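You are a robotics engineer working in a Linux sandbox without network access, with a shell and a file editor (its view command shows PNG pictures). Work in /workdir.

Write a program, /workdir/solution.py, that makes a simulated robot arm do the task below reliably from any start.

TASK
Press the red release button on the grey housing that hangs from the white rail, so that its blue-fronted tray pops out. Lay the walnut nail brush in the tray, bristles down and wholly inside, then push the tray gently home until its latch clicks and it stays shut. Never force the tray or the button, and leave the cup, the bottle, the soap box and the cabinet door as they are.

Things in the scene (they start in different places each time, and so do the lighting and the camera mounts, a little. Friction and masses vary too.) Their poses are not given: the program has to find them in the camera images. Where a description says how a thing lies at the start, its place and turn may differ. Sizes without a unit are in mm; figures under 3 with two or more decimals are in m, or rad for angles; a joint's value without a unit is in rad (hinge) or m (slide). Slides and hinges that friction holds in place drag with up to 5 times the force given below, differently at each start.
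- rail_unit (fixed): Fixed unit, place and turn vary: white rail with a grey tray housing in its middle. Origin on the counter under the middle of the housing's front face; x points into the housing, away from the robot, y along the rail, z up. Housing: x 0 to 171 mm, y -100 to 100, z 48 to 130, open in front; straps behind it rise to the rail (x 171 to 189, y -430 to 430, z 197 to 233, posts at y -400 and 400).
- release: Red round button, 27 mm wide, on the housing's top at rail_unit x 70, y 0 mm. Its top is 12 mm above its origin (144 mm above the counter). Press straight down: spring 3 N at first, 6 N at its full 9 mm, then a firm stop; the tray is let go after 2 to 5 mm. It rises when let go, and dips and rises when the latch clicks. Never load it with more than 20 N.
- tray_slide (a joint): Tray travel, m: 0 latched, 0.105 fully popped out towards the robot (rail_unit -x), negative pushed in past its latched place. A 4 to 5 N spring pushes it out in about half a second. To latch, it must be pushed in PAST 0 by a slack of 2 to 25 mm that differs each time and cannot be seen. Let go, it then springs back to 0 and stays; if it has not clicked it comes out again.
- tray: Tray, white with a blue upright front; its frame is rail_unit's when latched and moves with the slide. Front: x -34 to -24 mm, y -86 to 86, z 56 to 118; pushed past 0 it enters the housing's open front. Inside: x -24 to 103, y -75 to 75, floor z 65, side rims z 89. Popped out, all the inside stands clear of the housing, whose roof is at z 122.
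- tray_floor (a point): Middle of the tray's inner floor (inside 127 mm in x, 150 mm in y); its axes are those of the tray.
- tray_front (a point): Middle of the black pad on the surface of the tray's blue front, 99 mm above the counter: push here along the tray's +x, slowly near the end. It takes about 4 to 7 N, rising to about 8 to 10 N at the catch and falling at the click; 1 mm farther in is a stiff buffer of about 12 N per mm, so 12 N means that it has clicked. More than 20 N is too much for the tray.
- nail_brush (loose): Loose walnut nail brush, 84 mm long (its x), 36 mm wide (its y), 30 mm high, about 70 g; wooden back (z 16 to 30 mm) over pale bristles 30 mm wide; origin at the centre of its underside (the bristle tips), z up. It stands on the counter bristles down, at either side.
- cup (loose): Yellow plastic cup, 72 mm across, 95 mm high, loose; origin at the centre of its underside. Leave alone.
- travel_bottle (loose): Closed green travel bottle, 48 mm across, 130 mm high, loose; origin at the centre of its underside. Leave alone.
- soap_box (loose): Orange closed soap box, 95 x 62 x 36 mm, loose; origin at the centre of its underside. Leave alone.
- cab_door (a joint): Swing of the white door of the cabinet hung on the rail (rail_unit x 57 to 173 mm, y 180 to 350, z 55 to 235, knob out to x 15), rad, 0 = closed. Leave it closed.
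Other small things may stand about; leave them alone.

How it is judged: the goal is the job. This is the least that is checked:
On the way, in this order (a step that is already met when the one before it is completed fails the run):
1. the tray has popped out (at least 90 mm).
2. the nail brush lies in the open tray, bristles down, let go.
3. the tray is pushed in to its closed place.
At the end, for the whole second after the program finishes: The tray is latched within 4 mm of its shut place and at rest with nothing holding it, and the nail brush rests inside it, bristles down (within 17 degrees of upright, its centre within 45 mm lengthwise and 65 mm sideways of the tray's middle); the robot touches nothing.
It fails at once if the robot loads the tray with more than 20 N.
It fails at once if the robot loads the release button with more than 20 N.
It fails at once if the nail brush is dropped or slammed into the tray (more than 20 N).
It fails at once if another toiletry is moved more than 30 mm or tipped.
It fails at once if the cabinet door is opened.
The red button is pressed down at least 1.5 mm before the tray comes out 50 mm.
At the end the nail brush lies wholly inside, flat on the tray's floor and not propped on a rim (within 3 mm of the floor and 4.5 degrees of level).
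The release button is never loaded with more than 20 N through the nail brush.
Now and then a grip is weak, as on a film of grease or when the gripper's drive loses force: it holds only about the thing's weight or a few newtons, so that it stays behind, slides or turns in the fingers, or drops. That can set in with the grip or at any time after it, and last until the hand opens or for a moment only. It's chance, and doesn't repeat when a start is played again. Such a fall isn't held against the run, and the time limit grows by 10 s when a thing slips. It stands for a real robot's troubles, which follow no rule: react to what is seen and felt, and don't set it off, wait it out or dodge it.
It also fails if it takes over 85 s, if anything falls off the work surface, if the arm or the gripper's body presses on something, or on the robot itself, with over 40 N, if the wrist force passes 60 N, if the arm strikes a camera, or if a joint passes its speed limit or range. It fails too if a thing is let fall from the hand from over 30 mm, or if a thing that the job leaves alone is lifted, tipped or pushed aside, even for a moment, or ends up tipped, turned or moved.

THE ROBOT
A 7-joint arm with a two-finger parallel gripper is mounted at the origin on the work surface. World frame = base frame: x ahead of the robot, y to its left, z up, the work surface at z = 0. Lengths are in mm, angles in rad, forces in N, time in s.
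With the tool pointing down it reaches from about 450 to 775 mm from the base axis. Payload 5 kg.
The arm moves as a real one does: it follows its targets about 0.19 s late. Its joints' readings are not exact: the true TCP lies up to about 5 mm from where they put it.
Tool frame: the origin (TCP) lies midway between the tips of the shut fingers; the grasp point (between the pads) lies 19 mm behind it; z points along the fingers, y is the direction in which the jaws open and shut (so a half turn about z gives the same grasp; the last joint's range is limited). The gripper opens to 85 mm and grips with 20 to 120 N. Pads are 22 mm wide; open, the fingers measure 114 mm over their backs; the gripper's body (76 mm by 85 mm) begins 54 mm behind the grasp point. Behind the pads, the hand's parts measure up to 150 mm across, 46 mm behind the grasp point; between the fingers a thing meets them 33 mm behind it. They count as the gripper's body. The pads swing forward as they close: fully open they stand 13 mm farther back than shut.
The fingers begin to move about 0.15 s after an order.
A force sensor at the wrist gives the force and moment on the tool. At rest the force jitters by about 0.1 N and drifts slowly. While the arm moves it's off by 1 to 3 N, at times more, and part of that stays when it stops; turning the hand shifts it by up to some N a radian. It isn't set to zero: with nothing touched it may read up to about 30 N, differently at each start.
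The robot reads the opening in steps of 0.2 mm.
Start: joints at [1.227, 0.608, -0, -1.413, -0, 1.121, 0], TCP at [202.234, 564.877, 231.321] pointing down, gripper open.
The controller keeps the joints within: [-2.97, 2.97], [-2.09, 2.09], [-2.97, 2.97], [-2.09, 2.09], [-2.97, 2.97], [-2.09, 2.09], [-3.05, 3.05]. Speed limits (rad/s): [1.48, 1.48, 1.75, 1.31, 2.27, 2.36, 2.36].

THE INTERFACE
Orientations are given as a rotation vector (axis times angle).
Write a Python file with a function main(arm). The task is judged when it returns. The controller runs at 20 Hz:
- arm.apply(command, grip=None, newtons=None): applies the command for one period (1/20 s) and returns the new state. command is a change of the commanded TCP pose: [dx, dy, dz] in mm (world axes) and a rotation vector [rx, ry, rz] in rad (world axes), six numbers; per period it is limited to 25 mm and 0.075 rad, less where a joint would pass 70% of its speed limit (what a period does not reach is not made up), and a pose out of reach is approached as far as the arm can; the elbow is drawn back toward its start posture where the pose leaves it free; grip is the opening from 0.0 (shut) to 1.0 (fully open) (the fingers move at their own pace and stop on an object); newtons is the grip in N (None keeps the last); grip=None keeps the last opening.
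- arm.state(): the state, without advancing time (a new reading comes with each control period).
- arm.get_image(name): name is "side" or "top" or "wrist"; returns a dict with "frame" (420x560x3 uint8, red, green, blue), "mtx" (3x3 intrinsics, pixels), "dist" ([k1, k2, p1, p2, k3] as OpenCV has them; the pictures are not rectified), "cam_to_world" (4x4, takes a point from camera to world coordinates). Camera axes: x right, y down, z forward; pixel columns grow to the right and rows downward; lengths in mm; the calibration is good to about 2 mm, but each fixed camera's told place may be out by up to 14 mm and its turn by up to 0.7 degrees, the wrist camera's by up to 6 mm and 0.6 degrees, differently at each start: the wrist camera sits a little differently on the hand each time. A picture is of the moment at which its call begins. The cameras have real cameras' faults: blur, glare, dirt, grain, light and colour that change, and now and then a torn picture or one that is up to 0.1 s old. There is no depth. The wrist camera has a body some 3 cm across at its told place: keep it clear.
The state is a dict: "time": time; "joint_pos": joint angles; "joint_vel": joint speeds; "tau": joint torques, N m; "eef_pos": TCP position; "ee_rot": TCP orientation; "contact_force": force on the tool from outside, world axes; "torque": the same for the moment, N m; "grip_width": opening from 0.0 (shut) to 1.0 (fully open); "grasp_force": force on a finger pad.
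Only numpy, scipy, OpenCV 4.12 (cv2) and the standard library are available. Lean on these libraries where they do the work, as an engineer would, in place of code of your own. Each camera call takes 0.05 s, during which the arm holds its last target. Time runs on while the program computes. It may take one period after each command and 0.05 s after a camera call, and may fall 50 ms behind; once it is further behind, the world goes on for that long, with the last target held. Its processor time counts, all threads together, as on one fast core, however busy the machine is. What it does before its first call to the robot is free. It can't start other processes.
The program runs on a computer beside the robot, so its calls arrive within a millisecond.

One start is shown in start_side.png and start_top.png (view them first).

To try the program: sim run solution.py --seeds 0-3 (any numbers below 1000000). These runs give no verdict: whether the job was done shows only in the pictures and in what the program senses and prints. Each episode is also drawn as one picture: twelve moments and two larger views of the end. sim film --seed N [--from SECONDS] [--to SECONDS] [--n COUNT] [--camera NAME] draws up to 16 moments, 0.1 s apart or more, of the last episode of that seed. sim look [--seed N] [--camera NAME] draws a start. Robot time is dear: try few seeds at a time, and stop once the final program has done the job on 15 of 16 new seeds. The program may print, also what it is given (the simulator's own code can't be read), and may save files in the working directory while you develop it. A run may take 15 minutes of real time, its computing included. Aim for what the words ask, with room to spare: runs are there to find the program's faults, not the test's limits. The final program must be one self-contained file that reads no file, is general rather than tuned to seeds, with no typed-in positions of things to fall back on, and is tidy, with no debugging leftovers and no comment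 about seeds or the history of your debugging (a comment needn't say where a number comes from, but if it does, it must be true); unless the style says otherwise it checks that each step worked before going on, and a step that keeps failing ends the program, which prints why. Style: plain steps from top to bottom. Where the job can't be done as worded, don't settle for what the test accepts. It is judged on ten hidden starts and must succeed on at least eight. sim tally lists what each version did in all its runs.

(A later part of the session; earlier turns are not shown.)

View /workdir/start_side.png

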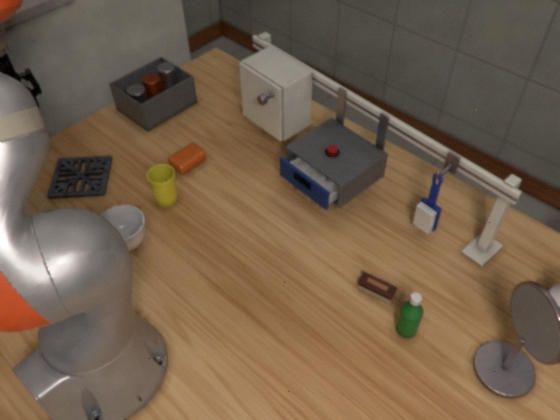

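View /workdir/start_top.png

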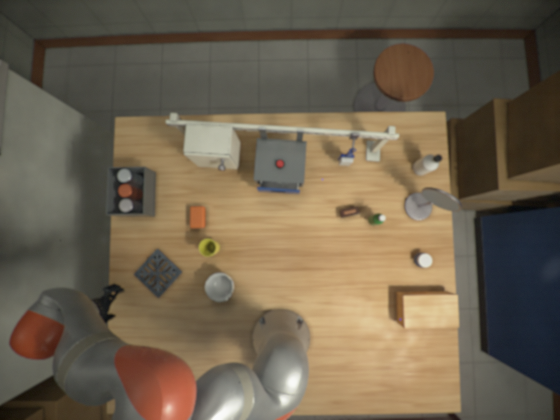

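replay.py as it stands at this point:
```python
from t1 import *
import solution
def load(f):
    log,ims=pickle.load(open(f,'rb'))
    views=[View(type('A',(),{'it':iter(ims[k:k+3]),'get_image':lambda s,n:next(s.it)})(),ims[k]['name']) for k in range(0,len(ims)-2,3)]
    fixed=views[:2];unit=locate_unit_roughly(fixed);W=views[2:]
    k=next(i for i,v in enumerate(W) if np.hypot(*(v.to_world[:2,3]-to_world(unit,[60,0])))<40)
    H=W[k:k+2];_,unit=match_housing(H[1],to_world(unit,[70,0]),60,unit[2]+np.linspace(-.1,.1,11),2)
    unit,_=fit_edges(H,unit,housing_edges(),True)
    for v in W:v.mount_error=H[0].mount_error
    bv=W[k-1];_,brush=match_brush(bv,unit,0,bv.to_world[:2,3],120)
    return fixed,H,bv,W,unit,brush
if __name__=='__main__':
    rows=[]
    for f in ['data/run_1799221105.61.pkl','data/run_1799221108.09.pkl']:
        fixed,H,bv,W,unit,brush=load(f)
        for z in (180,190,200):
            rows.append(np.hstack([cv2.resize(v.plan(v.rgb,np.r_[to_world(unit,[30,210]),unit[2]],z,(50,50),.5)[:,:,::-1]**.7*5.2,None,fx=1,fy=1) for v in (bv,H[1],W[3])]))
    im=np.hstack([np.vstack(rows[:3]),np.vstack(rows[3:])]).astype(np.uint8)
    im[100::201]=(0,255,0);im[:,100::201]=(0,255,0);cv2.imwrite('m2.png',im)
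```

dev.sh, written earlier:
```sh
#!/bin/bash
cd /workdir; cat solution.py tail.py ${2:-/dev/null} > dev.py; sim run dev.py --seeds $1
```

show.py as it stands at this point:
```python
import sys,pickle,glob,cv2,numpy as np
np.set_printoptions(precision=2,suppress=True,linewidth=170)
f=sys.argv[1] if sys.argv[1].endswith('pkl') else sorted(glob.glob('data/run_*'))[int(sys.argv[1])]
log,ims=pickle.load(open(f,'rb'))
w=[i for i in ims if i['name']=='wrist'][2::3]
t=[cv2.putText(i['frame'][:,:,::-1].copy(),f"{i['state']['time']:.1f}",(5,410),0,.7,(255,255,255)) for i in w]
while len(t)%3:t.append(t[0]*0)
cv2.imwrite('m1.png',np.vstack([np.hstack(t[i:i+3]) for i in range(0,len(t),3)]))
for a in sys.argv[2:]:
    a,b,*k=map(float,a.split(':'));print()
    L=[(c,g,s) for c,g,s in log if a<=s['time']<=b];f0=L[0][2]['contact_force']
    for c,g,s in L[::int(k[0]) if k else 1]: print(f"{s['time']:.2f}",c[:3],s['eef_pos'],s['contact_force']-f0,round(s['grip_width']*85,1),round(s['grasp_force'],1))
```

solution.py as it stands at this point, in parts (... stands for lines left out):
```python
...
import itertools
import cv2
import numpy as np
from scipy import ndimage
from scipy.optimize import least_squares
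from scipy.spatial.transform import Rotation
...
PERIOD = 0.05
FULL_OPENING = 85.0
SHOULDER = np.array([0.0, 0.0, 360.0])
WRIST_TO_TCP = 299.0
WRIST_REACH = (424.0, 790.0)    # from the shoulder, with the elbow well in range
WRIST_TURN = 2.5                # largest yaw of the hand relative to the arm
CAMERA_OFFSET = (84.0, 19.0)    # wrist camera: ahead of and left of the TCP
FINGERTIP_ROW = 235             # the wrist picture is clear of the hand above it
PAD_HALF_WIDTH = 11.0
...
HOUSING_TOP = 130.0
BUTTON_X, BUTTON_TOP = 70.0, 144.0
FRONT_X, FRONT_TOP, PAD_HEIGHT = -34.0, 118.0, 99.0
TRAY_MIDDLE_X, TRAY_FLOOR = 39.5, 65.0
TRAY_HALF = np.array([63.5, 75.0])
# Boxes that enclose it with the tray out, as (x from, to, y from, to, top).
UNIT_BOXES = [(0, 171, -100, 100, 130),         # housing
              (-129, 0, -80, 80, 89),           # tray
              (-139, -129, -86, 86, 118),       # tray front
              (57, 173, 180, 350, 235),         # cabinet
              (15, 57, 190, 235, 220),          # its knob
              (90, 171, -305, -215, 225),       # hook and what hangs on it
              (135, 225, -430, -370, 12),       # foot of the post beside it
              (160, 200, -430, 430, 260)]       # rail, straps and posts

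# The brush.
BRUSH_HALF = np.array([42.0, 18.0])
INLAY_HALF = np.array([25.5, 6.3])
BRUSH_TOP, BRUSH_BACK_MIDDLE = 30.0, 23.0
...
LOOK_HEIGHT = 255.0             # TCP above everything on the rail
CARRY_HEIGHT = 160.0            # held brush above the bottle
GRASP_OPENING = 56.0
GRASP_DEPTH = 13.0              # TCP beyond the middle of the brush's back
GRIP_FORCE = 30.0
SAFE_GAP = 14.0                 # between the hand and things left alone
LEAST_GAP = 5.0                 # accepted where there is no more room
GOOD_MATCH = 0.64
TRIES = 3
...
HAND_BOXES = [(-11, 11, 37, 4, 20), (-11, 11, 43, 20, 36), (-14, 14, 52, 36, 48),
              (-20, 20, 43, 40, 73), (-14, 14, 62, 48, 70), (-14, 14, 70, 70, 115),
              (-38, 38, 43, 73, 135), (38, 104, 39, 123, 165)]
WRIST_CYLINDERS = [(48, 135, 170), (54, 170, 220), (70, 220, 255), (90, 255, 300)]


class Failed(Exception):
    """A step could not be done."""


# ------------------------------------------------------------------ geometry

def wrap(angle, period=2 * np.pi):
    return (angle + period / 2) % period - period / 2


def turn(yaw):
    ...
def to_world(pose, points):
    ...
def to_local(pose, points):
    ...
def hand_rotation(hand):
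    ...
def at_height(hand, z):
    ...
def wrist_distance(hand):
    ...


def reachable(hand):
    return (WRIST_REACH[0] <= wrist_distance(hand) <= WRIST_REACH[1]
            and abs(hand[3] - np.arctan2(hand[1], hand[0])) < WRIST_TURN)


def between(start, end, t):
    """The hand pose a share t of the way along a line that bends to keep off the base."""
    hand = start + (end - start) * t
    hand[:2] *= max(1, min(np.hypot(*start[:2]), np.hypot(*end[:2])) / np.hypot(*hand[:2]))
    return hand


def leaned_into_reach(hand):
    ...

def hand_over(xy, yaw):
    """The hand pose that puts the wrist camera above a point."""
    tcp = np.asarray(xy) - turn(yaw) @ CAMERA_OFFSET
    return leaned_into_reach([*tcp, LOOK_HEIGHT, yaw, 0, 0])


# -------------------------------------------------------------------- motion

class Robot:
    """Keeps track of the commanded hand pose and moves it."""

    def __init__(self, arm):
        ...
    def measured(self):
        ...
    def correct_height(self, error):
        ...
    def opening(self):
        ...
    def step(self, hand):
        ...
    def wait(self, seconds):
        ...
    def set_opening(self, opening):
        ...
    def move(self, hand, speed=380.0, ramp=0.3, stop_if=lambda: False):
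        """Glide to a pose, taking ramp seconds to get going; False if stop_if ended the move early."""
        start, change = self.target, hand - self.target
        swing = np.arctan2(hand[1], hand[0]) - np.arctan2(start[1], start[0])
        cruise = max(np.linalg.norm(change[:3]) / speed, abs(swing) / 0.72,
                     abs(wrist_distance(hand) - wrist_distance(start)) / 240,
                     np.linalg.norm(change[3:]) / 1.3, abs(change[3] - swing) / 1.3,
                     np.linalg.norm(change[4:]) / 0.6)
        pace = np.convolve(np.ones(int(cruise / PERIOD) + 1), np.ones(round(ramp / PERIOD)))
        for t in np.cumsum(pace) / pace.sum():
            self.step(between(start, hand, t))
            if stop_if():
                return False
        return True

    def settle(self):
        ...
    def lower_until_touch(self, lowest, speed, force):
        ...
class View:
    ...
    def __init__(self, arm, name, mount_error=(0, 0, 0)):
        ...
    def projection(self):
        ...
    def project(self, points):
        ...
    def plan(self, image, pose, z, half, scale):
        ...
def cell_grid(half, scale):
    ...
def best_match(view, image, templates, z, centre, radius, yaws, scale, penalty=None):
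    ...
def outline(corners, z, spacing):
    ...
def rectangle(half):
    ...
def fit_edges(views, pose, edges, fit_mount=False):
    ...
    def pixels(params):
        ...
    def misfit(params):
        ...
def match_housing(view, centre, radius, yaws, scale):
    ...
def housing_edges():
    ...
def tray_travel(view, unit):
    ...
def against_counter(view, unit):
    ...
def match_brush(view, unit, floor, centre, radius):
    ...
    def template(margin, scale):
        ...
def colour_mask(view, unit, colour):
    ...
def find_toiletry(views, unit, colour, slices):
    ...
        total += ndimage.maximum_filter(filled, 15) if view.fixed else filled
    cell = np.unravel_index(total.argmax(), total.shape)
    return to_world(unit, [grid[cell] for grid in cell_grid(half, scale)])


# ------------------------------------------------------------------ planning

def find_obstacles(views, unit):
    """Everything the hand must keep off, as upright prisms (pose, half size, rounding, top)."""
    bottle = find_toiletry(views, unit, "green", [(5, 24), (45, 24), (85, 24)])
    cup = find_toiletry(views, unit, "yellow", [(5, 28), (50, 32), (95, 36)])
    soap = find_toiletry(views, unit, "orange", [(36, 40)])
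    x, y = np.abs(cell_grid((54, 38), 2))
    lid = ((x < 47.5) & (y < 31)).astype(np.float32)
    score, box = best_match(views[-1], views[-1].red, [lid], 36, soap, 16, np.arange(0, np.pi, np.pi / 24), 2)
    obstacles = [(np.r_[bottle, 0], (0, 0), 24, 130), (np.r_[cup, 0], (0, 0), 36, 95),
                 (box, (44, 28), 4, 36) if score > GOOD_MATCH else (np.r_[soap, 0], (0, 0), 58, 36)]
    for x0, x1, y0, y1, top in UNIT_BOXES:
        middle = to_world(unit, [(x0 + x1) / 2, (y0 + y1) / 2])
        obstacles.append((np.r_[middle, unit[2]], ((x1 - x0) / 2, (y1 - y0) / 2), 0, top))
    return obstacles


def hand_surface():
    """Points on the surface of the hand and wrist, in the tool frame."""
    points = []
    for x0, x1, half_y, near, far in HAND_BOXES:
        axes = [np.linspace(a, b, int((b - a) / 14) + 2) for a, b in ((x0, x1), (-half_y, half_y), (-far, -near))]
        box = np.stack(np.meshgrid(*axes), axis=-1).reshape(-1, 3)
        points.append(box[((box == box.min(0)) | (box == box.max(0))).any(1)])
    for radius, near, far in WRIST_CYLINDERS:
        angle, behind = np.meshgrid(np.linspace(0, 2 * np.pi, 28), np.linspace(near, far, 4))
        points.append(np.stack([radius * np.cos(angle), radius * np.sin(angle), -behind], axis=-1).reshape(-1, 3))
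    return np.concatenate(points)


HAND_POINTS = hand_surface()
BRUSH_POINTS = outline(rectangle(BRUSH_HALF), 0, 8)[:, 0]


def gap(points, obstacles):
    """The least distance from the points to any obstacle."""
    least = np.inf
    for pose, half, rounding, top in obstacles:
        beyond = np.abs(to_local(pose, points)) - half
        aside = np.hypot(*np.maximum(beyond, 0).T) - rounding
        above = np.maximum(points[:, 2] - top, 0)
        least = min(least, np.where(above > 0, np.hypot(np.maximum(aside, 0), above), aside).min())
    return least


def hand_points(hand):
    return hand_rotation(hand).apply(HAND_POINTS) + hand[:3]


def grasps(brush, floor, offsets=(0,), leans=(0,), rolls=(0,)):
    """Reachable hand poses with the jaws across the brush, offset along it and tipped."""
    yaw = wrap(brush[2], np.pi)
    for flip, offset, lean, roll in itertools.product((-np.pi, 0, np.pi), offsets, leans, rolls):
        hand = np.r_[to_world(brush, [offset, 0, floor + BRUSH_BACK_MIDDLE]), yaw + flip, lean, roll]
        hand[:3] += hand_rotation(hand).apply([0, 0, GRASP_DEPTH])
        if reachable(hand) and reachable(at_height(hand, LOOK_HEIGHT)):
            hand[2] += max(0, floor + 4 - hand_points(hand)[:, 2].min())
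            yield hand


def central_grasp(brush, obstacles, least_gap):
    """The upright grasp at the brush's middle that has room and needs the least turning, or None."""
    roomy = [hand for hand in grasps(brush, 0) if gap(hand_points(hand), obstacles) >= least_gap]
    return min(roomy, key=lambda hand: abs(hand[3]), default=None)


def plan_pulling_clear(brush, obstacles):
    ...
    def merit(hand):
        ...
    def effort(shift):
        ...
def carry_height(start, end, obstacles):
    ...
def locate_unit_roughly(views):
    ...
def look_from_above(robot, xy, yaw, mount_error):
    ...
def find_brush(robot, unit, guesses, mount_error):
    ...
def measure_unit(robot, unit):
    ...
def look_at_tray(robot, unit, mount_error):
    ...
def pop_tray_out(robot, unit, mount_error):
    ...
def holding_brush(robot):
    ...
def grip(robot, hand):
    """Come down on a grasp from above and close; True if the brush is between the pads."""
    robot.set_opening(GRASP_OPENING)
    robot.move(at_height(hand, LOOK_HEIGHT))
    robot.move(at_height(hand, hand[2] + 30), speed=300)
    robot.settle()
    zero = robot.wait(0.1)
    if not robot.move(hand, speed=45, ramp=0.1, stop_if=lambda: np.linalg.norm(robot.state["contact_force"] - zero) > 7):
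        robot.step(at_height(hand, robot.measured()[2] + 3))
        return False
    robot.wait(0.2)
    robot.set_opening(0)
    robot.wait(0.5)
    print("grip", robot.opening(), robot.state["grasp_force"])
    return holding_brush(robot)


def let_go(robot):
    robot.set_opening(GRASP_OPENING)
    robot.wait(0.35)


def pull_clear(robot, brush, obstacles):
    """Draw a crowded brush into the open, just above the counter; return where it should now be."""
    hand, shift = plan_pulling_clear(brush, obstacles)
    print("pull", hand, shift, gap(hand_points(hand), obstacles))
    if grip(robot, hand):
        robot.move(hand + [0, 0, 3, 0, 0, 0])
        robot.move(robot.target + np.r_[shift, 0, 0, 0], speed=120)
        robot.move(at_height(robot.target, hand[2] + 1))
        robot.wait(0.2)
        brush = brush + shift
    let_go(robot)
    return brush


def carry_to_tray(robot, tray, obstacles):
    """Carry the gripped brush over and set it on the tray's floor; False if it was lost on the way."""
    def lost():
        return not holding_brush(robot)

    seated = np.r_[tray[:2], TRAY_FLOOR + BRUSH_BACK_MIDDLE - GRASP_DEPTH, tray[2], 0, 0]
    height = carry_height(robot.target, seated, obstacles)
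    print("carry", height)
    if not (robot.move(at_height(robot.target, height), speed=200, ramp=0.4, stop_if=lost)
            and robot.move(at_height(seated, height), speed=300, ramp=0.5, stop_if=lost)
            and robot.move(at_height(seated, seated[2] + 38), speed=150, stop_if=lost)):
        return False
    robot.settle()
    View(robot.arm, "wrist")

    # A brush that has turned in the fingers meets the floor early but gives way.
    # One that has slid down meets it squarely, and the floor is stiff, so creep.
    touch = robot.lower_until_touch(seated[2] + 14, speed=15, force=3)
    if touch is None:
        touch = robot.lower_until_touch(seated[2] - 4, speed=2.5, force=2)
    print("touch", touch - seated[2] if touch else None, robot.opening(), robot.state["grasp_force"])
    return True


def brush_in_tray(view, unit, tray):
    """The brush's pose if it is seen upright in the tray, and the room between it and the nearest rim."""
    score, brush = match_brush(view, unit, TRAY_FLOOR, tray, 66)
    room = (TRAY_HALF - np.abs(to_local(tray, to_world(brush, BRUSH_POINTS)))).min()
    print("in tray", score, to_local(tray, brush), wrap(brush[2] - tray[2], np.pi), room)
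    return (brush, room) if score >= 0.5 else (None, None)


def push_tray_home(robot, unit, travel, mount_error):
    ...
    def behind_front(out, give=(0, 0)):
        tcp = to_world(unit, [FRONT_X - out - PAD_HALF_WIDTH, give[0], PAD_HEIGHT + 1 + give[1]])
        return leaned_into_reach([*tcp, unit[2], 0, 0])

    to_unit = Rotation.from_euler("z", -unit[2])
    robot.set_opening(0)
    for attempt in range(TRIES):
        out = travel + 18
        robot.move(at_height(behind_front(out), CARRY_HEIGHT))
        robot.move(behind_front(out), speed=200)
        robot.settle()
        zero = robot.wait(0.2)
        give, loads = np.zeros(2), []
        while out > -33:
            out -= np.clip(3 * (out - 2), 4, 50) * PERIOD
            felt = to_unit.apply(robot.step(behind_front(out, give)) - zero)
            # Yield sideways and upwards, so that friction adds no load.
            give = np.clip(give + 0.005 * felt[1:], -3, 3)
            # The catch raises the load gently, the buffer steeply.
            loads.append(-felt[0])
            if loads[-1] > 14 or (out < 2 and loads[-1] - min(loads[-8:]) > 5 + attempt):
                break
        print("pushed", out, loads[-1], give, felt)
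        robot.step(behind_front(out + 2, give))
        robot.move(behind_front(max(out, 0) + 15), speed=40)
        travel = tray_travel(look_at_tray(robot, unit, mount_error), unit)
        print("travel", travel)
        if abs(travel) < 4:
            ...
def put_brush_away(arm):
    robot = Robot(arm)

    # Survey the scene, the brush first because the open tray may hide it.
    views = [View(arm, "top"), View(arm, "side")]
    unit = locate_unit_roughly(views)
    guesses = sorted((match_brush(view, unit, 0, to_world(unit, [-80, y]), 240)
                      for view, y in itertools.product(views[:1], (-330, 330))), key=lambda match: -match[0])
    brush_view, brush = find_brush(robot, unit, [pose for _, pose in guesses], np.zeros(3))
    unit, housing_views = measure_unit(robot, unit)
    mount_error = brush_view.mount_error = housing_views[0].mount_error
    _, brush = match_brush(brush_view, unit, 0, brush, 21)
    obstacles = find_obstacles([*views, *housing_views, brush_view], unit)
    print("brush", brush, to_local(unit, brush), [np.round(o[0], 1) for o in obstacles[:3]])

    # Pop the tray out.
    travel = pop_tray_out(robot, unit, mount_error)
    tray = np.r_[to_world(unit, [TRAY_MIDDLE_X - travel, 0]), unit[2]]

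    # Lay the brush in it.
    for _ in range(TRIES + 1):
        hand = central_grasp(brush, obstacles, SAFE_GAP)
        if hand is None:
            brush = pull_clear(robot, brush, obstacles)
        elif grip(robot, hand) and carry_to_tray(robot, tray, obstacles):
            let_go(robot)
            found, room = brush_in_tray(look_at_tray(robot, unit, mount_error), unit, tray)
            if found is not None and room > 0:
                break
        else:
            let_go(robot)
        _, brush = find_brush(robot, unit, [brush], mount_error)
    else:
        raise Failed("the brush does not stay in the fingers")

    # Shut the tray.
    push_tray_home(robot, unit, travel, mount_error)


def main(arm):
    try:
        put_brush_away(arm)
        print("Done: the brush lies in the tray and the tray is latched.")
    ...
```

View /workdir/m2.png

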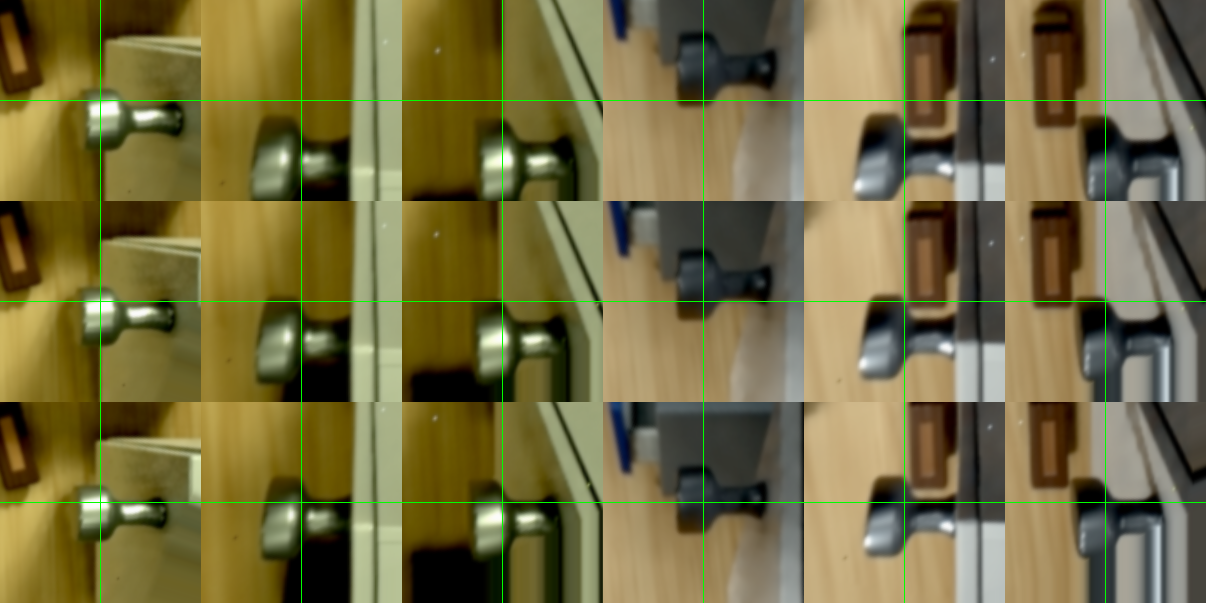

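```bash
cd /workdir; python3 - <<'E'
s=open('/workdir/solution.py').read()
def rep(a,b,n=1):
    global s
    assert a in s,a
    s=s.replace(a,b)
def sub(a,b,new):
    global s
    i=s.index(a);j=s.index(b,i);s=s[:i]+new+s[j:]
rep("(15, 57, 190, 235, 220),          #","(15, 57, 199, 228, 224),          #")
sub('def find_obstacles','def hand_surface','''class Surroundings:
    """What the hand must keep off: known things as upright prisms, and whatever hides the counter."""

    def __init__(self, views, unit):
        bottle = find_toiletry(views, unit, "green", [(5, 24), (45, 24), (85, 24)])
        cup = find_toiletry(views, unit, "yellow", [(5, 28), (50, 32), (95, 36)])
        soap = find_toiletry(views, unit, "orange", [(36, 40)])
        x, y = np.abs(cell_grid((54, 38), 2))
        lid = ((x < 47.5) & (y < 31)).astype(np.float32)
        score, box = best_match(views[-1], views[-1].red, [lid], 36, soap, 16, np.arange(0, np.pi, np.pi / 24), 2)
        # A prism is (pose, half size, rounding, top).
        self.prisms = [(np.r_[bottle, 0], (0, 0), 24, 130), (np.r_[cup, 0], (0, 0), 36, 95),
                       (box, (44, 28), 4, 36) if score > GOOD_MATCH else (np.r_[soap, 0], (0, 0), 58, 36)]
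        for x0, x1, y0, y1, top in UNIT_BOXES:
            middle = to_world(unit, [(x0 + x1) / 2, (y0 + y1) / 2])
            self.prisms.append((np.r_[middle, unit[2]], ((x1 - x0) / 2, (y1 - y0) / 2), 0, top))
        self.bare_counter = []
        for view in (views[0], views[1], views[-1]):
            red, blue, _ = against_counter(view, unit)
            bare = ndimage.binary_erosion((red > -0.15) & (blue < 0.28), iterations=2)
            self.bare_counter.append((view, bare))

    def gaps(self, points):
        """The least distance from the points to each prism."""
        gaps = []
        for pose, half, rounding, top in self.prisms:
            beyond = np.maximum(np.abs(to_local(pose, points)) - half, 0)
            aside = np.maximum(np.hypot(*beyond.T) - rounding, 0)
            gaps.append(np.hypot(aside, np.maximum(points[:, 2] - top, 0)).min())
        return np.array(gaps)

    def gap(self, points):
        return self.gaps(points).min()

    def doubt(self, points):
        """The share of the points that no camera has looked through to bare counter."""
        free = points[:, 2] > LOOK_HEIGHT
        for view, bare in self.bare_counter:
            free |= ndimage.map_coordinates(bare, view.project(points).T[::-1], order=0)
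        return 1 - free.mean()


''')
sub('def gap(points','def hand_points','')
sub('def central_grasp','# ----------------------------------------------------------'[:10]+'-'*61+' steps','''def central_grasp(brush, around, least_gap):
    """The best upright grasp at the brush's middle that leaves least_gap all round, or None."""
    roomy = [hand for hand in grasps(brush, 0) if around.gap(hand_points(hand)) >= least_gap]
    return min(roomy, key=lambda hand: abs(hand[3]) + 100 * around.doubt(hand_points(hand)), default=None)


def plan_pulling_clear(brush, around):
    """A grasp that fits beside a crowded brush, and the shift that brings the brush into the open."""
    def merit(hand):
        points = hand_points(hand)
        awkward = 5 * abs(hand[4]) + 14 * abs(hand[5]) + abs(hand[3]) + 0.03 * np.hypot(*to_local(brush, hand))
        return min(around.gap(points), SAFE_GAP + 8) - awkward - 100 * around.doubt(points)

    options = grasps(brush, 0, offsets=(-30, -15, 0, 15, 30), rolls=np.linspace(-0.3, 0.3, 5),
                     leans=(-0.7, -0.5, -0.3, -0.15, 0, 0.15, 0.3, 0.5, 0.7))
    options = [hand for hand in options if around.gap(hand_points(hand)) >= LEAST_GAP]
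    shifts = [np.r_[turn(heading) @ [distance, 0], 0]
              for distance in (35, 60, 90, 120, 150) for heading in np.arange(0, 2 * np.pi, np.pi / 8)]
    body = to_world(brush, BRUSH_POINTS)
    goals = []
    for shift in shifts:
        final = central_grasp(brush + shift, around, SAFE_GAP + 10)
        if final is not None:
            unseen = around.doubt(hand_points(final)) + around.doubt(body + shift)
            goals.append((np.linalg.norm(shift) + 2000 * unseen + 2 * max(0, 480 - np.hypot(*final[:2])), shift))

    def stays_clear(points, shift):
        least = np.minimum(around.gaps(points), SAFE_GAP) - 1
        return all((around.gaps(points + shift * t) > least).all() for t in np.linspace(0.1, 1, 10))

    for hand in sorted(options, key=merit, reverse=True)[:6]:
        for _, shift in sorted(goals, key=lambda goal: goal[0]):
            moved = hand + np.r_[shift, 0, 0, 0]
            if (reachable(moved) and reachable(at_height(moved, LOOK_HEIGHT))
                    and stays_clear(body, shift) and stays_clear(hand_points(hand), shift)):
                return hand, shift
    raise Failed("there is no room to grasp the brush")


def carry_height(start, end, around):
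    """The lowest height at which the hand can go from above one pose to above another."""
    for z in (CARRY_HEIGHT, (CARRY_HEIGHT + LOOK_HEIGHT) / 2):
        way = [at_height(between(start, end, t), z) for t in np.linspace(0, 1, 20)]
        if all(around.gap(hand_points(hand)) > SAFE_GAP for hand in way):
            return z
    return LOOK_HEIGHT


''')
rep("gap(hand_points(hand), obstacles))","around.gap(hand_points(hand)))")
rep("find_obstacles(","Surroundings(")
rep("obstacles[:3]","around.prisms[:3]")
rep("obstacles","around")
rep('''    robot.move(at_height(hand, LOOK_HEIGHT))
''','''    robot.move(at_height(hand, LOOK_HEIGHT))
    robot.settle()
''')
rep('''            and robot.move(at_height(seated, height), speed=300, ramp=0.5, stop_if=lost)
            and robot.move(at_height(seated, seated[2] + 38), speed=150, stop_if=lost)):
        return False
    robot.settle()
''','''            and robot.move(at_height(seated, height), speed=300, ramp=0.5, stop_if=lost)):
        return False
    robot.settle()
    robot.move(at_height(seated, seated[2] + 38), speed=150)
    robot.wait(0.2)
    if lost():
        return False
''')
rep("if abs(travel) < 4:","if abs(travel) < 10:")
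rep("abs(change[3] - swing) / 1.3,","abs(change[3] - swing) / 1.2,")
open('/workdir/solution.py','w').write(s)
E
cat > t5.py <<'E'
from replay import *
tiles=[]
for f in sorted(glob.glob('data/run_*')):
    try: fixed,H,bv,W,unit,brush=load(f)
    except Exception as e: print(f,e);continue
    A=Surroundings([*fixed,*H,bv],unit);t=time.process_time()
    h=central_grasp(brush,A,SAFE_GAP);sh=None
    print(f[-10:-4],to_local(unit,brush),[(round(A.gap(hand_points(g))),round(A.doubt(hand_points(g)),3),round(g[3],1)) for g in grasps(brush,0)],end=' ')
    if h is None:
        try: h,sh=plan_pulling_clear(brush,A);print('PULL',to_local(brush,h),h[2:],sh,round(A.gap(hand_points(h)),1),A.doubt(hand_points(h)),end=' ')
        except Failed as e: print(e);continue
    print(round(time.process_time()-t,2))
    fr=(bv.rgb[:,:,::-1]**.7*5.2).astype(np.uint8);fr[~A.bare_counter[2][1]]//=2
    for pose,half,r,top in A.prisms[:3]:
        c=np.array([[np.sign(np.cos(a))*half[0]+r*np.cos(a),np.sign(np.sin(a))*half[1]+r*np.sin(a),min(top,95)] for a in np.linspace(.01,6.29,40)])
        cv2.polylines(fr,[bv.project(to_world(pose,c)).round().astype(np.int32)],True,(255,0,255))
    cv2.polylines(fr,[bv.project(to_world(brush,BRUSH_POINTS+[0,0,30])).round().astype(np.int32)],True,(0,255,0))
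    if sh is not None: cv2.polylines(fr,[bv.project(to_world(brush+sh,BRUSH_POINTS+[0,0,30])).round().astype(np.int32)],True,(255,255,0))
    tiles.append(fr[:280,60:500])
while len(tiles)%4:tiles.append(tiles[0]*0)
cv2.imwrite('m2.png',np.vstack([np.hstack(tiles[i:i+4]) for i in range(0,len(tiles),4)])[-1400:])
E
python3 t5.py
```

View /workdir/m2.png

```text
501.19 [-137.97  352.44] [(38, np.float64(0.0), np.float64(0.3))] 0.0
784.44 [ -10.36 -433.84] [(0, np.float64(0.059), np.float64(-0.0))] PULL [-23.77   0.  ] [11.59 -0.04 -0.5   0.  ] [-55.43  22.96   0.  ] 19.4 0.0 0.27
884.38 [-126.72 -313.37] [(37, np.float64(0.0), np.float64(-1.4)), (37, np.float64(0.0), np.float64(1.8))] 0.0
887.06 [  16.08 -358.01] [(22, np.float64(0.0), np.float64(-2.1)), (0, np.float64(0.007), np.float64(1.0))] 0.0
891.64 [-82.29 440.52] [(59, np.float64(0.0), np.float64(-1.1)), (82, np.float64(0.0), np.float64(2.1))] 0.0
898.38 [  -1.05 -269.63] [(0, np.float64(0.016), np.float64(-0.3))] PULL [28.06 -0.  ] [10.15 -0.33 -0.15  0.  ] [-34.44 -83.15   0.  ] 26.4 0.0 0.21
105.61 [-11.95 187.41] [(0, np.float64(0.014), np.float64(-1.8)), (0, np.float64(0.009), np.float64(1.4))] there is no room to grasp the brush
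108.09 [ 28.8  340.67] [(0, np.float64(0.018), np.float64(-1.5)), (0, np.float64(0.017), np.float64(1.6))] PULL [24.05 -3.84] [15.52  1.63  0.5  -0.3 ] [-34.44  83.15   0.  ] 9.2 0.005722460658083017 0.33
126.48 [-117.79  415.96] [(21, np.float64(0.004), np.float64(-0.4)), (21, np.float64(0.004), np.float64(2.7))] 0.0
135.05 [-131.23  104.82] [(0, np.float64(0.0), np.float64(-1.6)), (0, np.float64(0.0), np.float64(1.6))] PULL [26.16  0.  ] [10.58 -1.57 -0.3   0.  ] [-83.15  34.44   0.  ] 27.9 0.0021459227467811592 0.32
```

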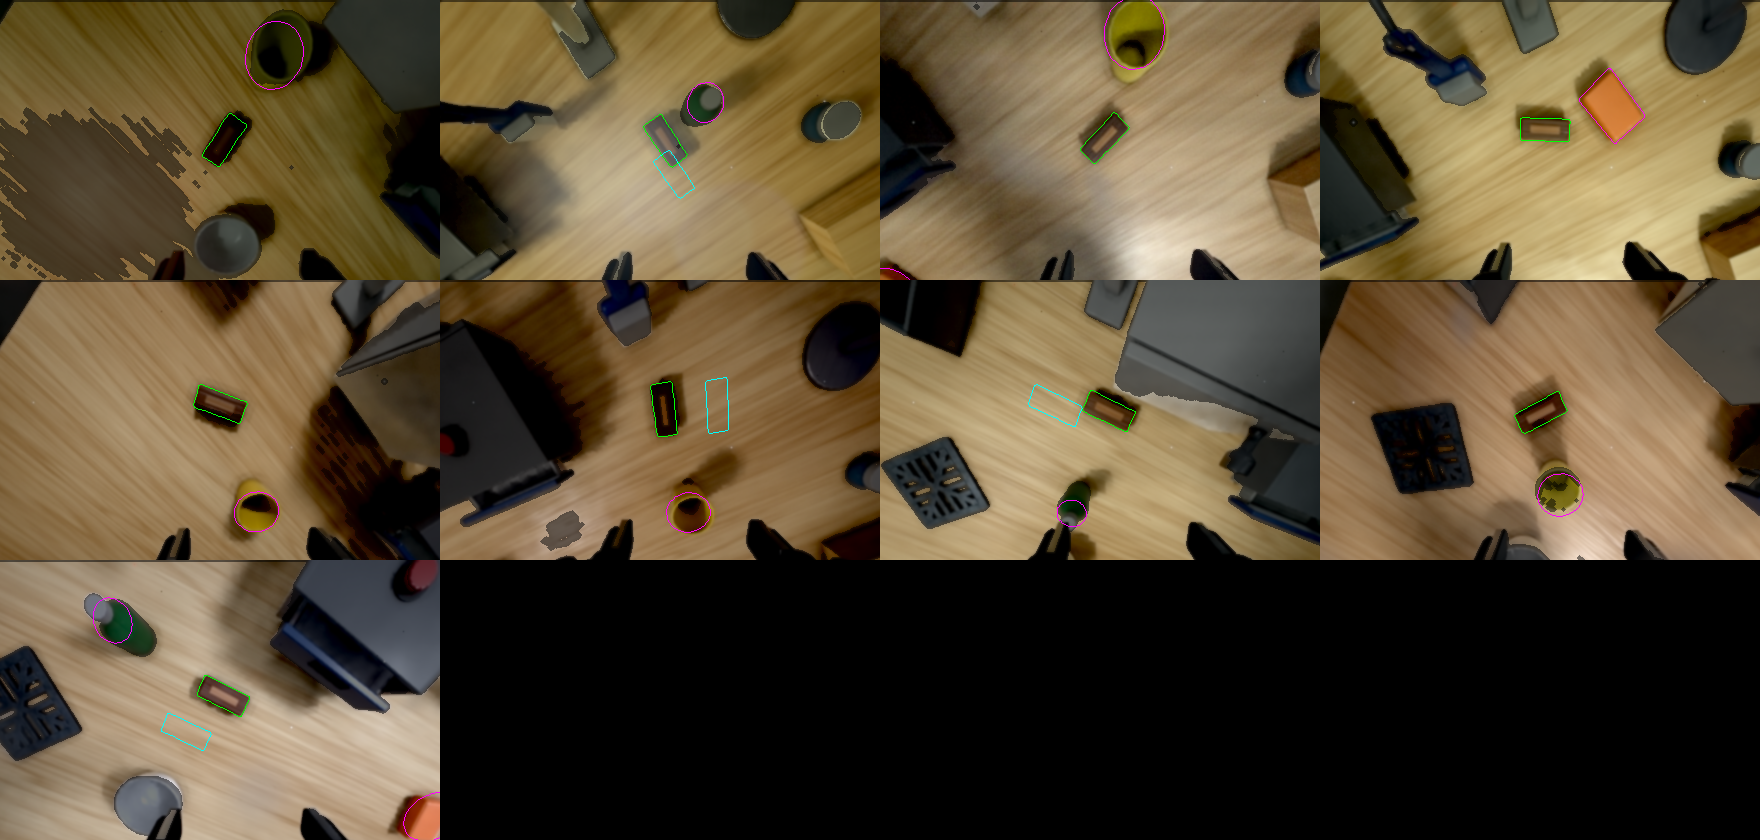

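```bash
cd /workdir; cat > t6.py <<'E'
from replay import *
fixed,H,bv,W,unit,brush=load('data/run_1799221105.61.pkl')
A=Surroundings([*fixed,*H,bv],unit)
print(to_local(unit,A.prisms[1][0]),brush[2]-unit[2])
o=list(grasps(brush,0,offsets=(-36,-30,-15,0,15,30,36),rolls=np.linspace(-.4,.4,9),leans=np.linspace(-.9,.9,13)))
for h in sorted(o,key=lambda h:-A.gap(hand_points(h)))[:12]: print(to_local(brush,h),h[2:],A.gaps(hand_points(h)).round())
E
python3 t6.py
```

```text
[-138.  222.] 1.3212901177635665
[-28.14  -3.84] [12.68  1.38 -0.15 -0.3 ] [511.  11. 379.  10.  26.  46.  39.  12. 317. 503. 130.]
[-34.14  -3.84] [12.68  1.38 -0.15 -0.3 ] [505.  15. 374.  10.  20.  40.  44.  12. 312. 498. 132.]
[-30.    -2.58] [10.26 -1.77 -0.    0.2 ] [502.  12. 347.  14.  34.  26.  28.  10. 294. 472. 120.]
[-30.   -1.3] [10.06 -1.77 -0.    0.1 ] [501.  20. 347.   8.  33.  37.  26.   9. 287. 465. 114.]
[-36.    -2.58] [10.26 -1.77 -0.    0.2 ] [496.  15. 341.   8.  28.  25.  34.  16. 289. 467. 122.]
[-11.33  -3.84] [14.05  1.38 -0.3  -0.3 ] [491.   8. 355.  14.  30.  42.  33.  12. 301. 507. 129.]
[-36.    -3.84] [11.11 -1.77 -0.    0.3 ] [498.   8. 341.  13.  28.  15.  37.  16. 297. 474. 129.]
[-36.    -3.84] [11.11  1.38 -0.   -0.3 ] [540.   8. 396.  13.  30.  55.  37.  12. 339. 507. 129.]
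[-34.21  -5.06] [16.25  1.38 -0.15 -0.4 ] [512.   8. 376.  16.  22.  39.  47.  23. 330. 502. 137.]
[-28.14  -3.84] [12.68 -1.77  0.15  0.3 ] [485.  11. 329.  10.  13.   7.  39.  21. 289. 462. 130.]
[-26.46  -5.06] [17.5   1.38 -0.3  -0.4 ] [484.  11. 345.   7.  18.  29.  44.  25. 309. 498. 138.]
[-13.1   -2.58] [10.4  -1.77  0.15  0.2 ] [497.  11. 343.  17.  17.  23.  23.   7. 293. 466. 119.]
```

```bash
cd /workdir; python3 - <<'E'
s=open('/workdir/solution.py').read()
def rep(a,b,n=1):
    global s
    assert a in s,a
    s=s.replace(a,b)
def sub(a,b,new):
    global s
    i=s.index(a);j=s.index(b,i);s=s[:i]+new+s[j:]
rep("(0, 0), 24, 130), (np.r_[cup, 0], (0, 0), 36, 95)","(0, 0), 26, 130), (np.r_[cup, 0], (0, 0), 40, 95)")
rep("# A prism is (pose, half size, rounding, top).","# A prism is (pose, half size, rounding, top); the round things are padded a little.")
rep('''def plan_pulling_clear(brush, around):
    """A grasp that fits beside a crowded brush, and the shift that brings the brush into the open."""''','''def plan_moving_clear(brush, around):
    """How to bring a crowded brush into the open: the grasp, the shift, and whether to lift it over."""''')
rep("(35, 60, 90, 120, 150)","(35, 60, 90, 120, 160, 210)")
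sub("    for hand in sorted(options, key=merit",'    raise Failed("there is no room','''    options = sorted(options, key=merit, reverse=True)[:4]
    goals.sort(key=lambda goal: goal[0])
    for lift, hand, (_, shift) in itertools.product((False, True), options, goals[:25]):
        moved = hand + np.r_[shift, 0, 0, 0]
        if lift:
            clear = around.gap(body) > LEAST_GAP and around.gap(hand_points(moved)) > SAFE_GAP
        else:
            clear = stays_clear(body, shift) and stays_clear(hand_points(hand), shift)
        if clear and reachable(moved) and reachable(at_height(moved, LOOK_HEIGHT)):
            return hand, shift, lift
''')
sub("def pull_clear","def brush_in_tray",'''def carry(robot, goal, around):
    """Lift the gripped brush over to a hand pose and set it down; False if it was lost on the way."""
    def lost():
        return not holding_brush(robot)

    height = carry_height(robot.target, goal, around)
    print("carry", height)
    if not (robot.move(at_height(robot.target, height), speed=200, ramp=0.4, stop_if=lost)
            and robot.move(at_height(goal, height), speed=300, ramp=0.5, stop_if=lost)):
        return False
    robot.settle()
    robot.move(at_height(goal, goal[2] + 38), speed=150)
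    robot.wait(0.2)
    if lost():
        return False

    # A brush that has turned in the fingers lands early but gives way.
    # One that has slid down lands squarely, and the contact is stiff, so creep.
    touch = robot.lower_until_touch(goal[2] + 14, speed=15, force=3)
    if touch is None:
        touch = robot.lower_until_touch(goal[2] - 4, speed=2.5, force=2)
    print("touch", touch - goal[2] if touch else None, robot.opening(), robot.state["grasp_force"])
    return True


def move_clear(robot, brush, around):
    """Bring a crowded brush into the open."""
    hand, shift, lift = plan_moving_clear(brush, around)
    print("pull", hand, shift, lift, around.gap(hand_points(hand)))
    goal = hand + np.r_[shift, 0, 0, 0]
    if not grip(robot, hand):
        return
    if lift:
        carry(robot, goal, around)
    else:
        robot.move(at_height(hand, hand[2] + 3))
        robot.move(at_height(goal, goal[2] + 3), speed=120, stop_if=lambda: not holding_brush(robot))
        robot.wait(0.2)


''')
sub("    # Lay the brush in it.","    # Shut the tray.",'''    # Lay the brush in it.
    seated = np.r_[tray[:2], TRAY_FLOOR + BRUSH_BACK_MIDDLE - GRASP_DEPTH, tray[2], 0, 0]
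    for _ in range(TRIES + 1):
        hand = central_grasp(brush, around, SAFE_GAP)
        if hand is None:
            move_clear(robot, brush, around)
        elif grip(robot, hand):
            carry(robot, seated, around)
        let_go(robot)
        released = robot.measured()
        if np.hypot(*to_local(tray, released)) < 130:
            found, room = brush_in_tray(look_at_tray(robot, unit, mount_error), unit, tray)
            if found is not None and room > 0:
                break
        _, brush = find_brush(robot, unit, [released], mount_error)
    else:
        raise Failed("the brush does not stay in the fingers")

''')
rep('''def let_go(robot):
    robot.set_opening(GRASP_OPENING)
    robot.wait(0.35)
''','''def let_go(robot):
    """Open the fingers and rise clear."""
    robot.set_opening(GRASP_OPENING)
    robot.wait(0.35)
    robot.move(at_height(robot.target, LOOK_HEIGHT))
''')
open('/workdir/solution.py','w').write(s)
E
sed -i 's/h,sh=plan_pulling_clear(brush,A);print(.PULL./h,sh,lf=plan_moving_clear(brush,A);print("PULL",lf/' t5.py; python3 t5.py | grep -E "PULL|room"; ./dev.sh 34,43
```

```text
784.44 [ -10.36 -433.84] [(0, np.float64(0.059), np.float64(-0.0))] PULL False [-23.77   0.  ] [11.59 -0.04 -0.5   0.  ] [-55.43  22.96   0.  ] 17.4 0.0 0.3
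898.38 [  -1.05 -269.63] [(0, np.float64(0.016), np.float64(-0.3))] PULL False [28.06 -0.  ] [10.15 -0.33 -0.15  0.  ] [-34.44 -83.15   0.  ] 26.4 0.0 0.24
105.61 [-11.95 187.41] [(0, np.float64(0.014), np.float64(-1.8)), (0, np.float64(0.009), np.float64(1.4))] there is no room to grasp the brush
108.09 [ 28.8  340.67] [(0, np.float64(0.018), np.float64(-1.5)), (0, np.float64(0.017), np.float64(1.6))] PULL False [24.05 -3.84] [15.52  1.63  0.5  -0.3 ] [-34.44  83.15   0.  ] 9.2 0.005722460658083017 0.38
135.05 [-131.23  104.82] [(0, np.float64(0.0), np.float64(-1.6)), (0, np.float64(0.0), np.float64(1.6))] PULL False [26.16  0.  ] [10.58 -1.57 -0.3   0.  ] [-83.15  34.44   0.  ] 26.0 0.0021459227467811592 0.35
seed 34: ran (13.52 s, 0.82 s of it while the program computed)
  peaks (forces smoothed over 0.04 s; joint_speed as a share of its limit): {'wrist_N': 4.68, 'joint_speed': 0.61}
  printed:
    [2.8] brush 0.77 [532.71 258.74   1.36]
    [6.2] unit [558.66  71.34   0.06] 0.85 [ 2.44 -3.84  0.69]
    [6.5] brush [536.65 258.03   1.38] [-11.63 187.61] [array([ 485.6, -398.4,    0. ]), array([408.6, 285.4,   0. ]), array([ 417.5, -255. ,    0. ])]
    [9.2] button 146.3
    [11.8] travel 105.0
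    [12.2] Stopped: there is no room to grasp the brush.
    data/run_1799221271.19.pkl
seed 43: ran (57.08 s, 0.93 s of it while the program computed)
  peaks (forces smoothed over 0.04 s; joint_speed as a share of its limit): {'wrist_N': 12.26, 'joint_speed': 0.59}
  printed:
    [2.7] brush 0.71 [570.6  288.23   1.63]
    [6.4] unit [572.72 -55.66   0.11] 0.91 [-0.03  4.17  3.99]
    [6.6] brush [565.54 286.29   1.63] [ 28.85 340.81] [array([396.8, 266.6,   0. ]), array([ 479.8, -403.4,    0. ]), array([ 441.4, -268.7,    0. ])]
    [9.3] button 146.31
    [11.8] travel 103.5
    [12.3] pull [567.93 310.52  15.52   1.63   0.5   -0.3 ] [-34.44  83.15   0.  ] False 9.38
    [17.1] grip 37.77 28.24
    [22.1] brush 0.77 [533.22 369.28   1.61]
    [27.5] grip 35.28 30.41
    [27.5] carry 255.0
    [41.3] touch -0.42 35.28 30.61
    [43.3] in tray 0.76 [-0.96 -1.15] 0.03 20.09
    [53.4] pushed -18.73 10.69 [-0.97  0.76] [-10.69  -0.13   4.12]
    [55.7] travel 0.0
    [55.7] Done: the brush lies in the tray and the tray is latched.
    data/run_1799221299.92.pkl
seed 34 drawn, picture: /workdir/pics/film_17_34.png
seed 43 drawn, picture: /workdir/pics/film_17_43.png
2 run
```

```bash
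cd /workdir; cat >> t6.py <<'E'
body=to_world(brush,BRUSH_POINTS);print('body',A.gaps(body).round())
for d in (35,60,90,120,160,210,260):
    print(d,[round(np.degrees(h)) for h in np.arange(0,2*np.pi,np.pi/8) if central_grasp(brush+np.r_[turn(h)@[d,0],0],A,24) is not None])
E
python3 t6.py | tail -12
```

```text
[-36.   -1.3] [10.06 -1.77 -0.    0.1 ] [493.  18. 342.   7.  27.  36.  31.  10. 282. 460. 115.]
[-34.14  -3.84] [12.68 -1.77  0.15  0.3 ] [477.  11. 323.  10.  13.   6.  44.  27. 284. 458. 132.]
[-28.1   -2.58] [10.4  -1.77  0.15  0.2 ] [480.  14. 329.   5.  17.  20.  36.  21. 281. 455. 123.]
[-13.07  -1.3 ] [10.21 -1.77  0.15  0.1 ] [493.  15. 343.   5.  23.  35.  20.   5. 284. 460. 113.]
body [592.  73. 426.  44.  63. 112.  42.   0. 371. 533. 145.]
35 []
60 []
90 []
120 []
160 [112]
210 [112, 135]
260 [90, 112, 135, 158]
```

```bash
cd /workdir; python3 - <<'E'
s=open('/workdir/solution.py').read()
def rep(a,b,n=1):
    global s
    assert a in s,a
    s=s.replace(a,b)
def sub(a,b,new):
    global s
    i=s.index(a);j=s.index(b,i);s=s[:i]+new+s[j:]
sub("def plan_moving_clear","def carry_height",'''def tight_grasps(brush, around):
    """The few best grasps, off-centre or tipped, that fit beside a crowded brush."""
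    def merit(hand):
        points = hand_points(hand)
        awkward = 5 * abs(hand[4]) + 14 * abs(hand[5]) + abs(hand[3]) + 0.03 * np.hypot(*to_local(brush, hand))
        return min(around.gap(points), SAFE_GAP + 8) - awkward - 100 * around.doubt(points)

    options = grasps(brush, 0, offsets=(-30, -15, 0, 15, 30), rolls=np.linspace(-0.3, 0.3, 5),
                     leans=(-0.7, -0.5, -0.3, -0.15, 0, 0.15, 0.3, 0.5, 0.7))
    fitting = [hand for hand in options if around.gap(hand_points(hand)) >= LEAST_GAP]
    return sorted(fitting, key=merit, reverse=True)[:4]


def shifts(distances):
    return [np.r_[turn(heading) @ [distance, 0], 0]
            for distance in distances for heading in np.arange(0, 2 * np.pi, np.pi / 8)]


def shifts_into_the_open(brush, around):
    """Shifts after which the brush has room for a central grasp, the best first."""
    rated = []
    for shift in shifts((35, 60, 90, 120, 160, 210)):
        hand = central_grasp(brush + shift, around, SAFE_GAP + 10)
        if hand is not None:
            unseen = around.doubt(hand_points(hand)) + around.doubt(to_world(brush + shift, BRUSH_POINTS))
            rated.append((np.linalg.norm(shift) + 2000 * unseen + 2 * max(0, 480 - np.hypot(*hand[:2])), shift))
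    return [shift for _, shift in sorted(rated, key=lambda pair: pair[0])[:25]]


def plan_moving_clear(brush, around):
    """Hand poses that bring a crowded brush into the open.

    Returns the grasp, the pose to pull to along the counter, and the pose to
    lift it over to from there (None if the pull is enough).
    """
    def shifted(hand, shift):
        return hand + np.r_[shift, 0, 0, 0]

    def can_pull(hand, shift, room):
        for points in (body, hand_points(hand)):
            least = np.minimum(around.gaps(points), room) - 0.5
            if not all((around.gaps(points + shift * t) > least).all() for t in np.linspace(0.1, 1, 10)):
                return False
        return reachable_from_above(shifted(hand, shift))

    body = to_world(brush, BRUSH_POINTS)
    hands, goals = tight_grasps(brush, around), shifts_into_the_open(brush, around)
    for hand, shift in itertools.product(hands, goals):
        if can_pull(hand, shift, SAFE_GAP):
            return hand, shifted(hand, shift), None
    # Boxed in: draw it out from under any overhang, then lift it over.
    for hand, nudge in itertools.product(hands, [np.zeros(3), *shifts((8, 20))]):
        if around.gap(body + nudge) >= LEAST_GAP and can_pull(hand, nudge, LEAST_GAP):
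            for goal in (shifted(hand, shift) for shift in goals):
                if reachable_from_above(goal) and around.gap(hand_points(goal)) > SAFE_GAP:
                    return hand, shifted(hand, nudge), goal
    raise Failed("there is no room to grasp the brush")


''')
sub("def carry_height","# -----",'''def carry_route(start, end, around):
    """The lowest clear route from above one hand pose to above another, as a list of poses."""
    backed_off = np.r_[start[:2] - turn(end[3]) @ [90, 0], start[2:]]
    for z, stops in itertools.product((CARRY_HEIGHT, CARRY_HEIGHT + 45), ([start, end], [start, backed_off, end])):
        route = [at_height(hand, z) for hand in stops]
        way = [between(a, b, t) for a, b in itertools.pairwise(route) for t in np.linspace(0, 1, 16)]
        if all(map(reachable, route)) and all(around.gap(hand_points(hand)) > SAFE_GAP for hand in way):
            return route
    return [at_height(start, LOOK_HEIGHT), at_height(end, LOOK_HEIGHT)]


''')
rep("def between(",'''def reachable_from_above(hand):
    return reachable(hand) and reachable(at_height(hand, LOOK_HEIGHT))


def between(''')
rep("        if reachable(hand) and reachable(at_height(hand, LOOK_HEIGHT)):","        if reachable_from_above(hand):")
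sub("    height = carry_height","    robot.settle()",'''    route = carry_route(robot.target, goal, around)
    print("carry", route[0][2], len(route))
    if not (robot.move(route[0], speed=200, ramp=0.4, stop_if=lost)
            and all(robot.move(hand, speed=300, ramp=0.5, stop_if=lost) for hand in route[1:])):
        return False
''')
sub("    hand, shift, lift = plan_moving_clear","def brush_in_tray",'''    hand, pulled, lifted = plan_moving_clear(brush, around)
    print("pull", hand, pulled - hand, lifted, around.gap(hand_points(hand)))
    if grip(robot, hand):
        robot.move(at_height(hand, hand[2] + 3))
        robot.move(at_height(pulled, pulled[2] + 3), speed=120, stop_if=lambda: not holding_brush(robot))
        robot.wait(0.2)
        if lifted is not None:
            carry(robot, lifted, around)


''')
open('/workdir/solution.py','w').write(s)
E
./dev.sh 34,100-104
```

```text
seed 34: ran (67.59 s, 0.99 s of it while the program computed)
  peaks (forces smoothed over 0.04 s; joint_speed as a share of its limit): {'wrist_N': 11.97, 'joint_speed': 0.61}
  printed:
    [2.8] brush 0.77 [532.71 258.74   1.36]
    [6.3] unit [558.67  71.41   0.05] 0.85 [ 2.46 -3.8   0.59]
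    [6.5] brush [536.65 258.03   1.38] [-11.8  187.54] [array([ 485.3, -401.3,    0. ]), array([408.8, 285.5,   0. ]), array([ 417.3, -254.8,    0. ])]
    [9.3] button 146.31
    [11.8] travel 105.5
    [12.3] pull [532.76 228.22  10.15  -1.77   0.     0.15] [-5.66  5.66  0.    0.    0.    0.  ] [471.53 376.04  10.15  -1.77   0.     0.15] 9.78
    [17.7] grip 35.99 28.91
    [18.5] carry 255.0 2
    [30.9] touch 0.46 35.81 30.5
    [35.4] brush 0.93 [476.28 404.54   1.4 ]
    [39.6] grip 35.28 30.51
    [39.6] carry 160.0 2
    [51.4] touch -0.29 35.28 30.59
    [53.5] in tray 0.94 [ 2.   -1.17] 0.01 19.41
    [63.9] pushed -19.57 10.47 [-1.46  0.24] [-10.47  -0.33   4.15]
    [66.2] travel 1.0
    [66.2] Done: the brush lies in the tray and the tray is latched.
    data/run_1799221390.53.pkl
seed 100: ran (42.93 s, 0.42 s of it while the program computed)
  peaks (forces smoothed over 0.04 s; joint_speed as a share of its limit): {'wrist_N': 11.91, 'joint_speed': 0.57}
  printed:
    [2.6] brush 0.73 [487.53 358.     1.38]
    [6.2] unit [529.41  15.51  -0.13] 0.87 [ 0.68 -4.    0.69]
    [6.4] brush [490.87 359.44   1.38] [-84.48 335.62] [array([432.8, 240.6,   0. ]), array([ 494.2, -355.1,    0. ]), array([ 438.8, -250.7,    0. ])]
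    [9.2] button 145.87
    [11.8] travel 104.5
    [16.6] grip 35.28 29.88
    [16.6] carry 160.0 2
    [28.4] touch -0.28 35.28 30.58
    [30.5] in tray 0.76 [-0.98 -1.02] 0.02 20.2
    [39.4] pushed -13.85 10.73 [-0.64 -0.24] [-10.73  -0.21   3.89]
    [41.6] travel -0.5
    [41.6] Done: the brush lies in the tray and the tray is latched.
    data/run_1799221375.79.pkl
seed 101: ran (41.78 s, 0.48 s of it while the program computed)
  peaks (forces smoothed over 0.04 s; joint_speed as a share of its limit): {'wrist_N': 12.66, 'joint_speed': 0.66}
  printed:
    [2.4] brush 0.9 [498.22 480.96   2.09]
    [6.3] unit [577.49  -7.99   0.04] 0.86 [ 0.85 -3.49  1.58]
    [6.5] brush [501.32 481.59   2.09] [-56.46 492.24] [array([ 446.5, -259.4,    0. ]), array([407.3, 267.4,   0. ]), array([ 542.4, -405.7,    0. ])]
    [9.3] button 146.31
    [11.8] travel 104.5
    [17.0] grip 35.28 31.19
    [17.0] carry 160.0 2
    [29.4] touch -0.62 35.28 31.17
    [31.5] in tray 0.77 [-2.12 -1.88] -0.0 19.38
    [38.4] pushed -6.05 11.3 [-1.57  0.63] [-11.3   -0.91   4.54]
    [40.4] travel -0.5
    [40.4] Done: the brush lies in the tray and the tray is latched.
    data/run_1799221375.01.pkl
seed 102: ran (59.32 s, 1.12 s of it while the program computed)
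  peaks (forces smoothed over 0.04 s; joint_speed as a share of its limit): {'wrist_N': 13.26, 'joint_speed': 0.68}
  printed:
    [5.3] brush 0.78 [ 525.26 -401.42    0.33]
    [9.0] unit [490.06 -42.32  -0.05] 0.83 [ 1.01  3.03 -3.74]
    [9.2] brush [ 523.38 -402.11    0.35] [  50.85 -357.73] [array([382.4, 212.2,   0. ]), array([515.7, 358.9,   0. ]), array([ 423.1, -319.7,    0.4])]
    [12.0] button 145.85
    [14.5] travel 105.5
    [15.0] pull [ 515.14 -405.11   11.59    0.35   -0.5     0.  ] [-32.34 -13.39   0.     0.     0.     0.  ] None 21.69
    [20.6] grip 35.28 29.89
    [25.0] brush 0.8 [ 491.04 -416.7     0.39]
    [30.4] grip 35.28 31.03
    [30.4] carry 160.0 2
    [43.3] touch -0.78 35.28 31.24
    [45.4] in tray 0.93 [ 0.01 -1.  ] 0.01 21.35
    [55.6] pushed -18.17 11.43 [-1.03 -0.6 ] [-11.43  -0.77   5.26]
    [58.0] travel 2.0
    [58.0] Done: the brush lies in the tray and the tray is latched.
    data/run_1799221389.76.pkl
seed 103: ran (50.13 s, 0.42 s of it while the program computed)
  peaks (forces smoothed over 0.04 s; joint_speed as a share of its limit): {'wrist_N': 12.66, 'joint_speed': 0.67}
  printed:
    [5.4] brush 0.92 [ 521.96 -444.2     1.83]
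    [9.3] unit [591.22 -11.34   0.11] 0.81 [-2.49 -3.45 -0.3 ]
    [9.5] brush [ 526.13 -444.4     1.83] [-114.09 -422.8 ] [array([525.4, 403.9,   0. ]), array([ 403. , -265.5,    0. ]), array([410.5, 221.5,   0. ])]
    [12.3] button 146.32
    [14.8] travel 104.5
    [20.5] grip 35.28 31.22
    [20.5] carry 160.0 2
    [32.8] touch -0.6 35.28 31.37
    [34.8] in tray 0.83 [-1.99 -0.67] -0.01 19.29
    [46.4] pushed -24.25 11.54 [-1.24  0.82] [-11.54  -0.14   4.31]
    [48.8] travel 0.0
    [48.8] Done: the brush lies in the tray and the tray is latched.
    data/run_1799221414.27.pkl
seed 104: ran (44.63 s, 0.48 s of it while the program computed)
  peaks (forces smoothed over 0.04 s; joint_speed as a share of its limit): {'wrist_N': 12.74, 'joint_speed': 0.64}
  printed:
    [2.5] brush 0.83 [413.82 332.92   2.03]
    [6.1] unit [583.69  70.56  -0.1 ] 0.78 [ 1.41 -2.98  2.32]
    [6.3] brush [415.95 333.09   2.01] [-194.31  243.51] [array([ 418.8, -234.8,    0. ]), array([ 465.9, -417.8,    0. ]), array([516.4, 422.4,   3. ])]
    [9.1] button 146.34
    [11.6] travel 103.5
    [16.6] grip 35.28 29.95
    [16.6] carry 160.0 2
    [28.3] touch -0.06 35.28 30.73
    [30.4] in tray 0.78 [ 0.99 -1.01] -0.01 20.37
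    [41.0] pushed -20.53 11.25 [-1.48  0.81] [-11.25  -0.61   4.49]
    [43.3] travel 0.0
    [43.3] Done: the brush lies in the tray and the tray is latched.
    data/run_1799221410.61.pkl
seed 34 drawn, picture: /workdir/pics/film_23_34.png
seed 100 drawn, picture: /workdir/pics/film_23_100.png
seed 101 drawn, picture: /workdir/pics/film_23_101.png
seed 102 drawn, picture: /workdir/pics/film_23_102.png
seed 103 drawn, picture: /workdir/pics/film_23_103.png
seed 104 drawn, picture: /workdir/pics/film_23_104.png
6 run
```

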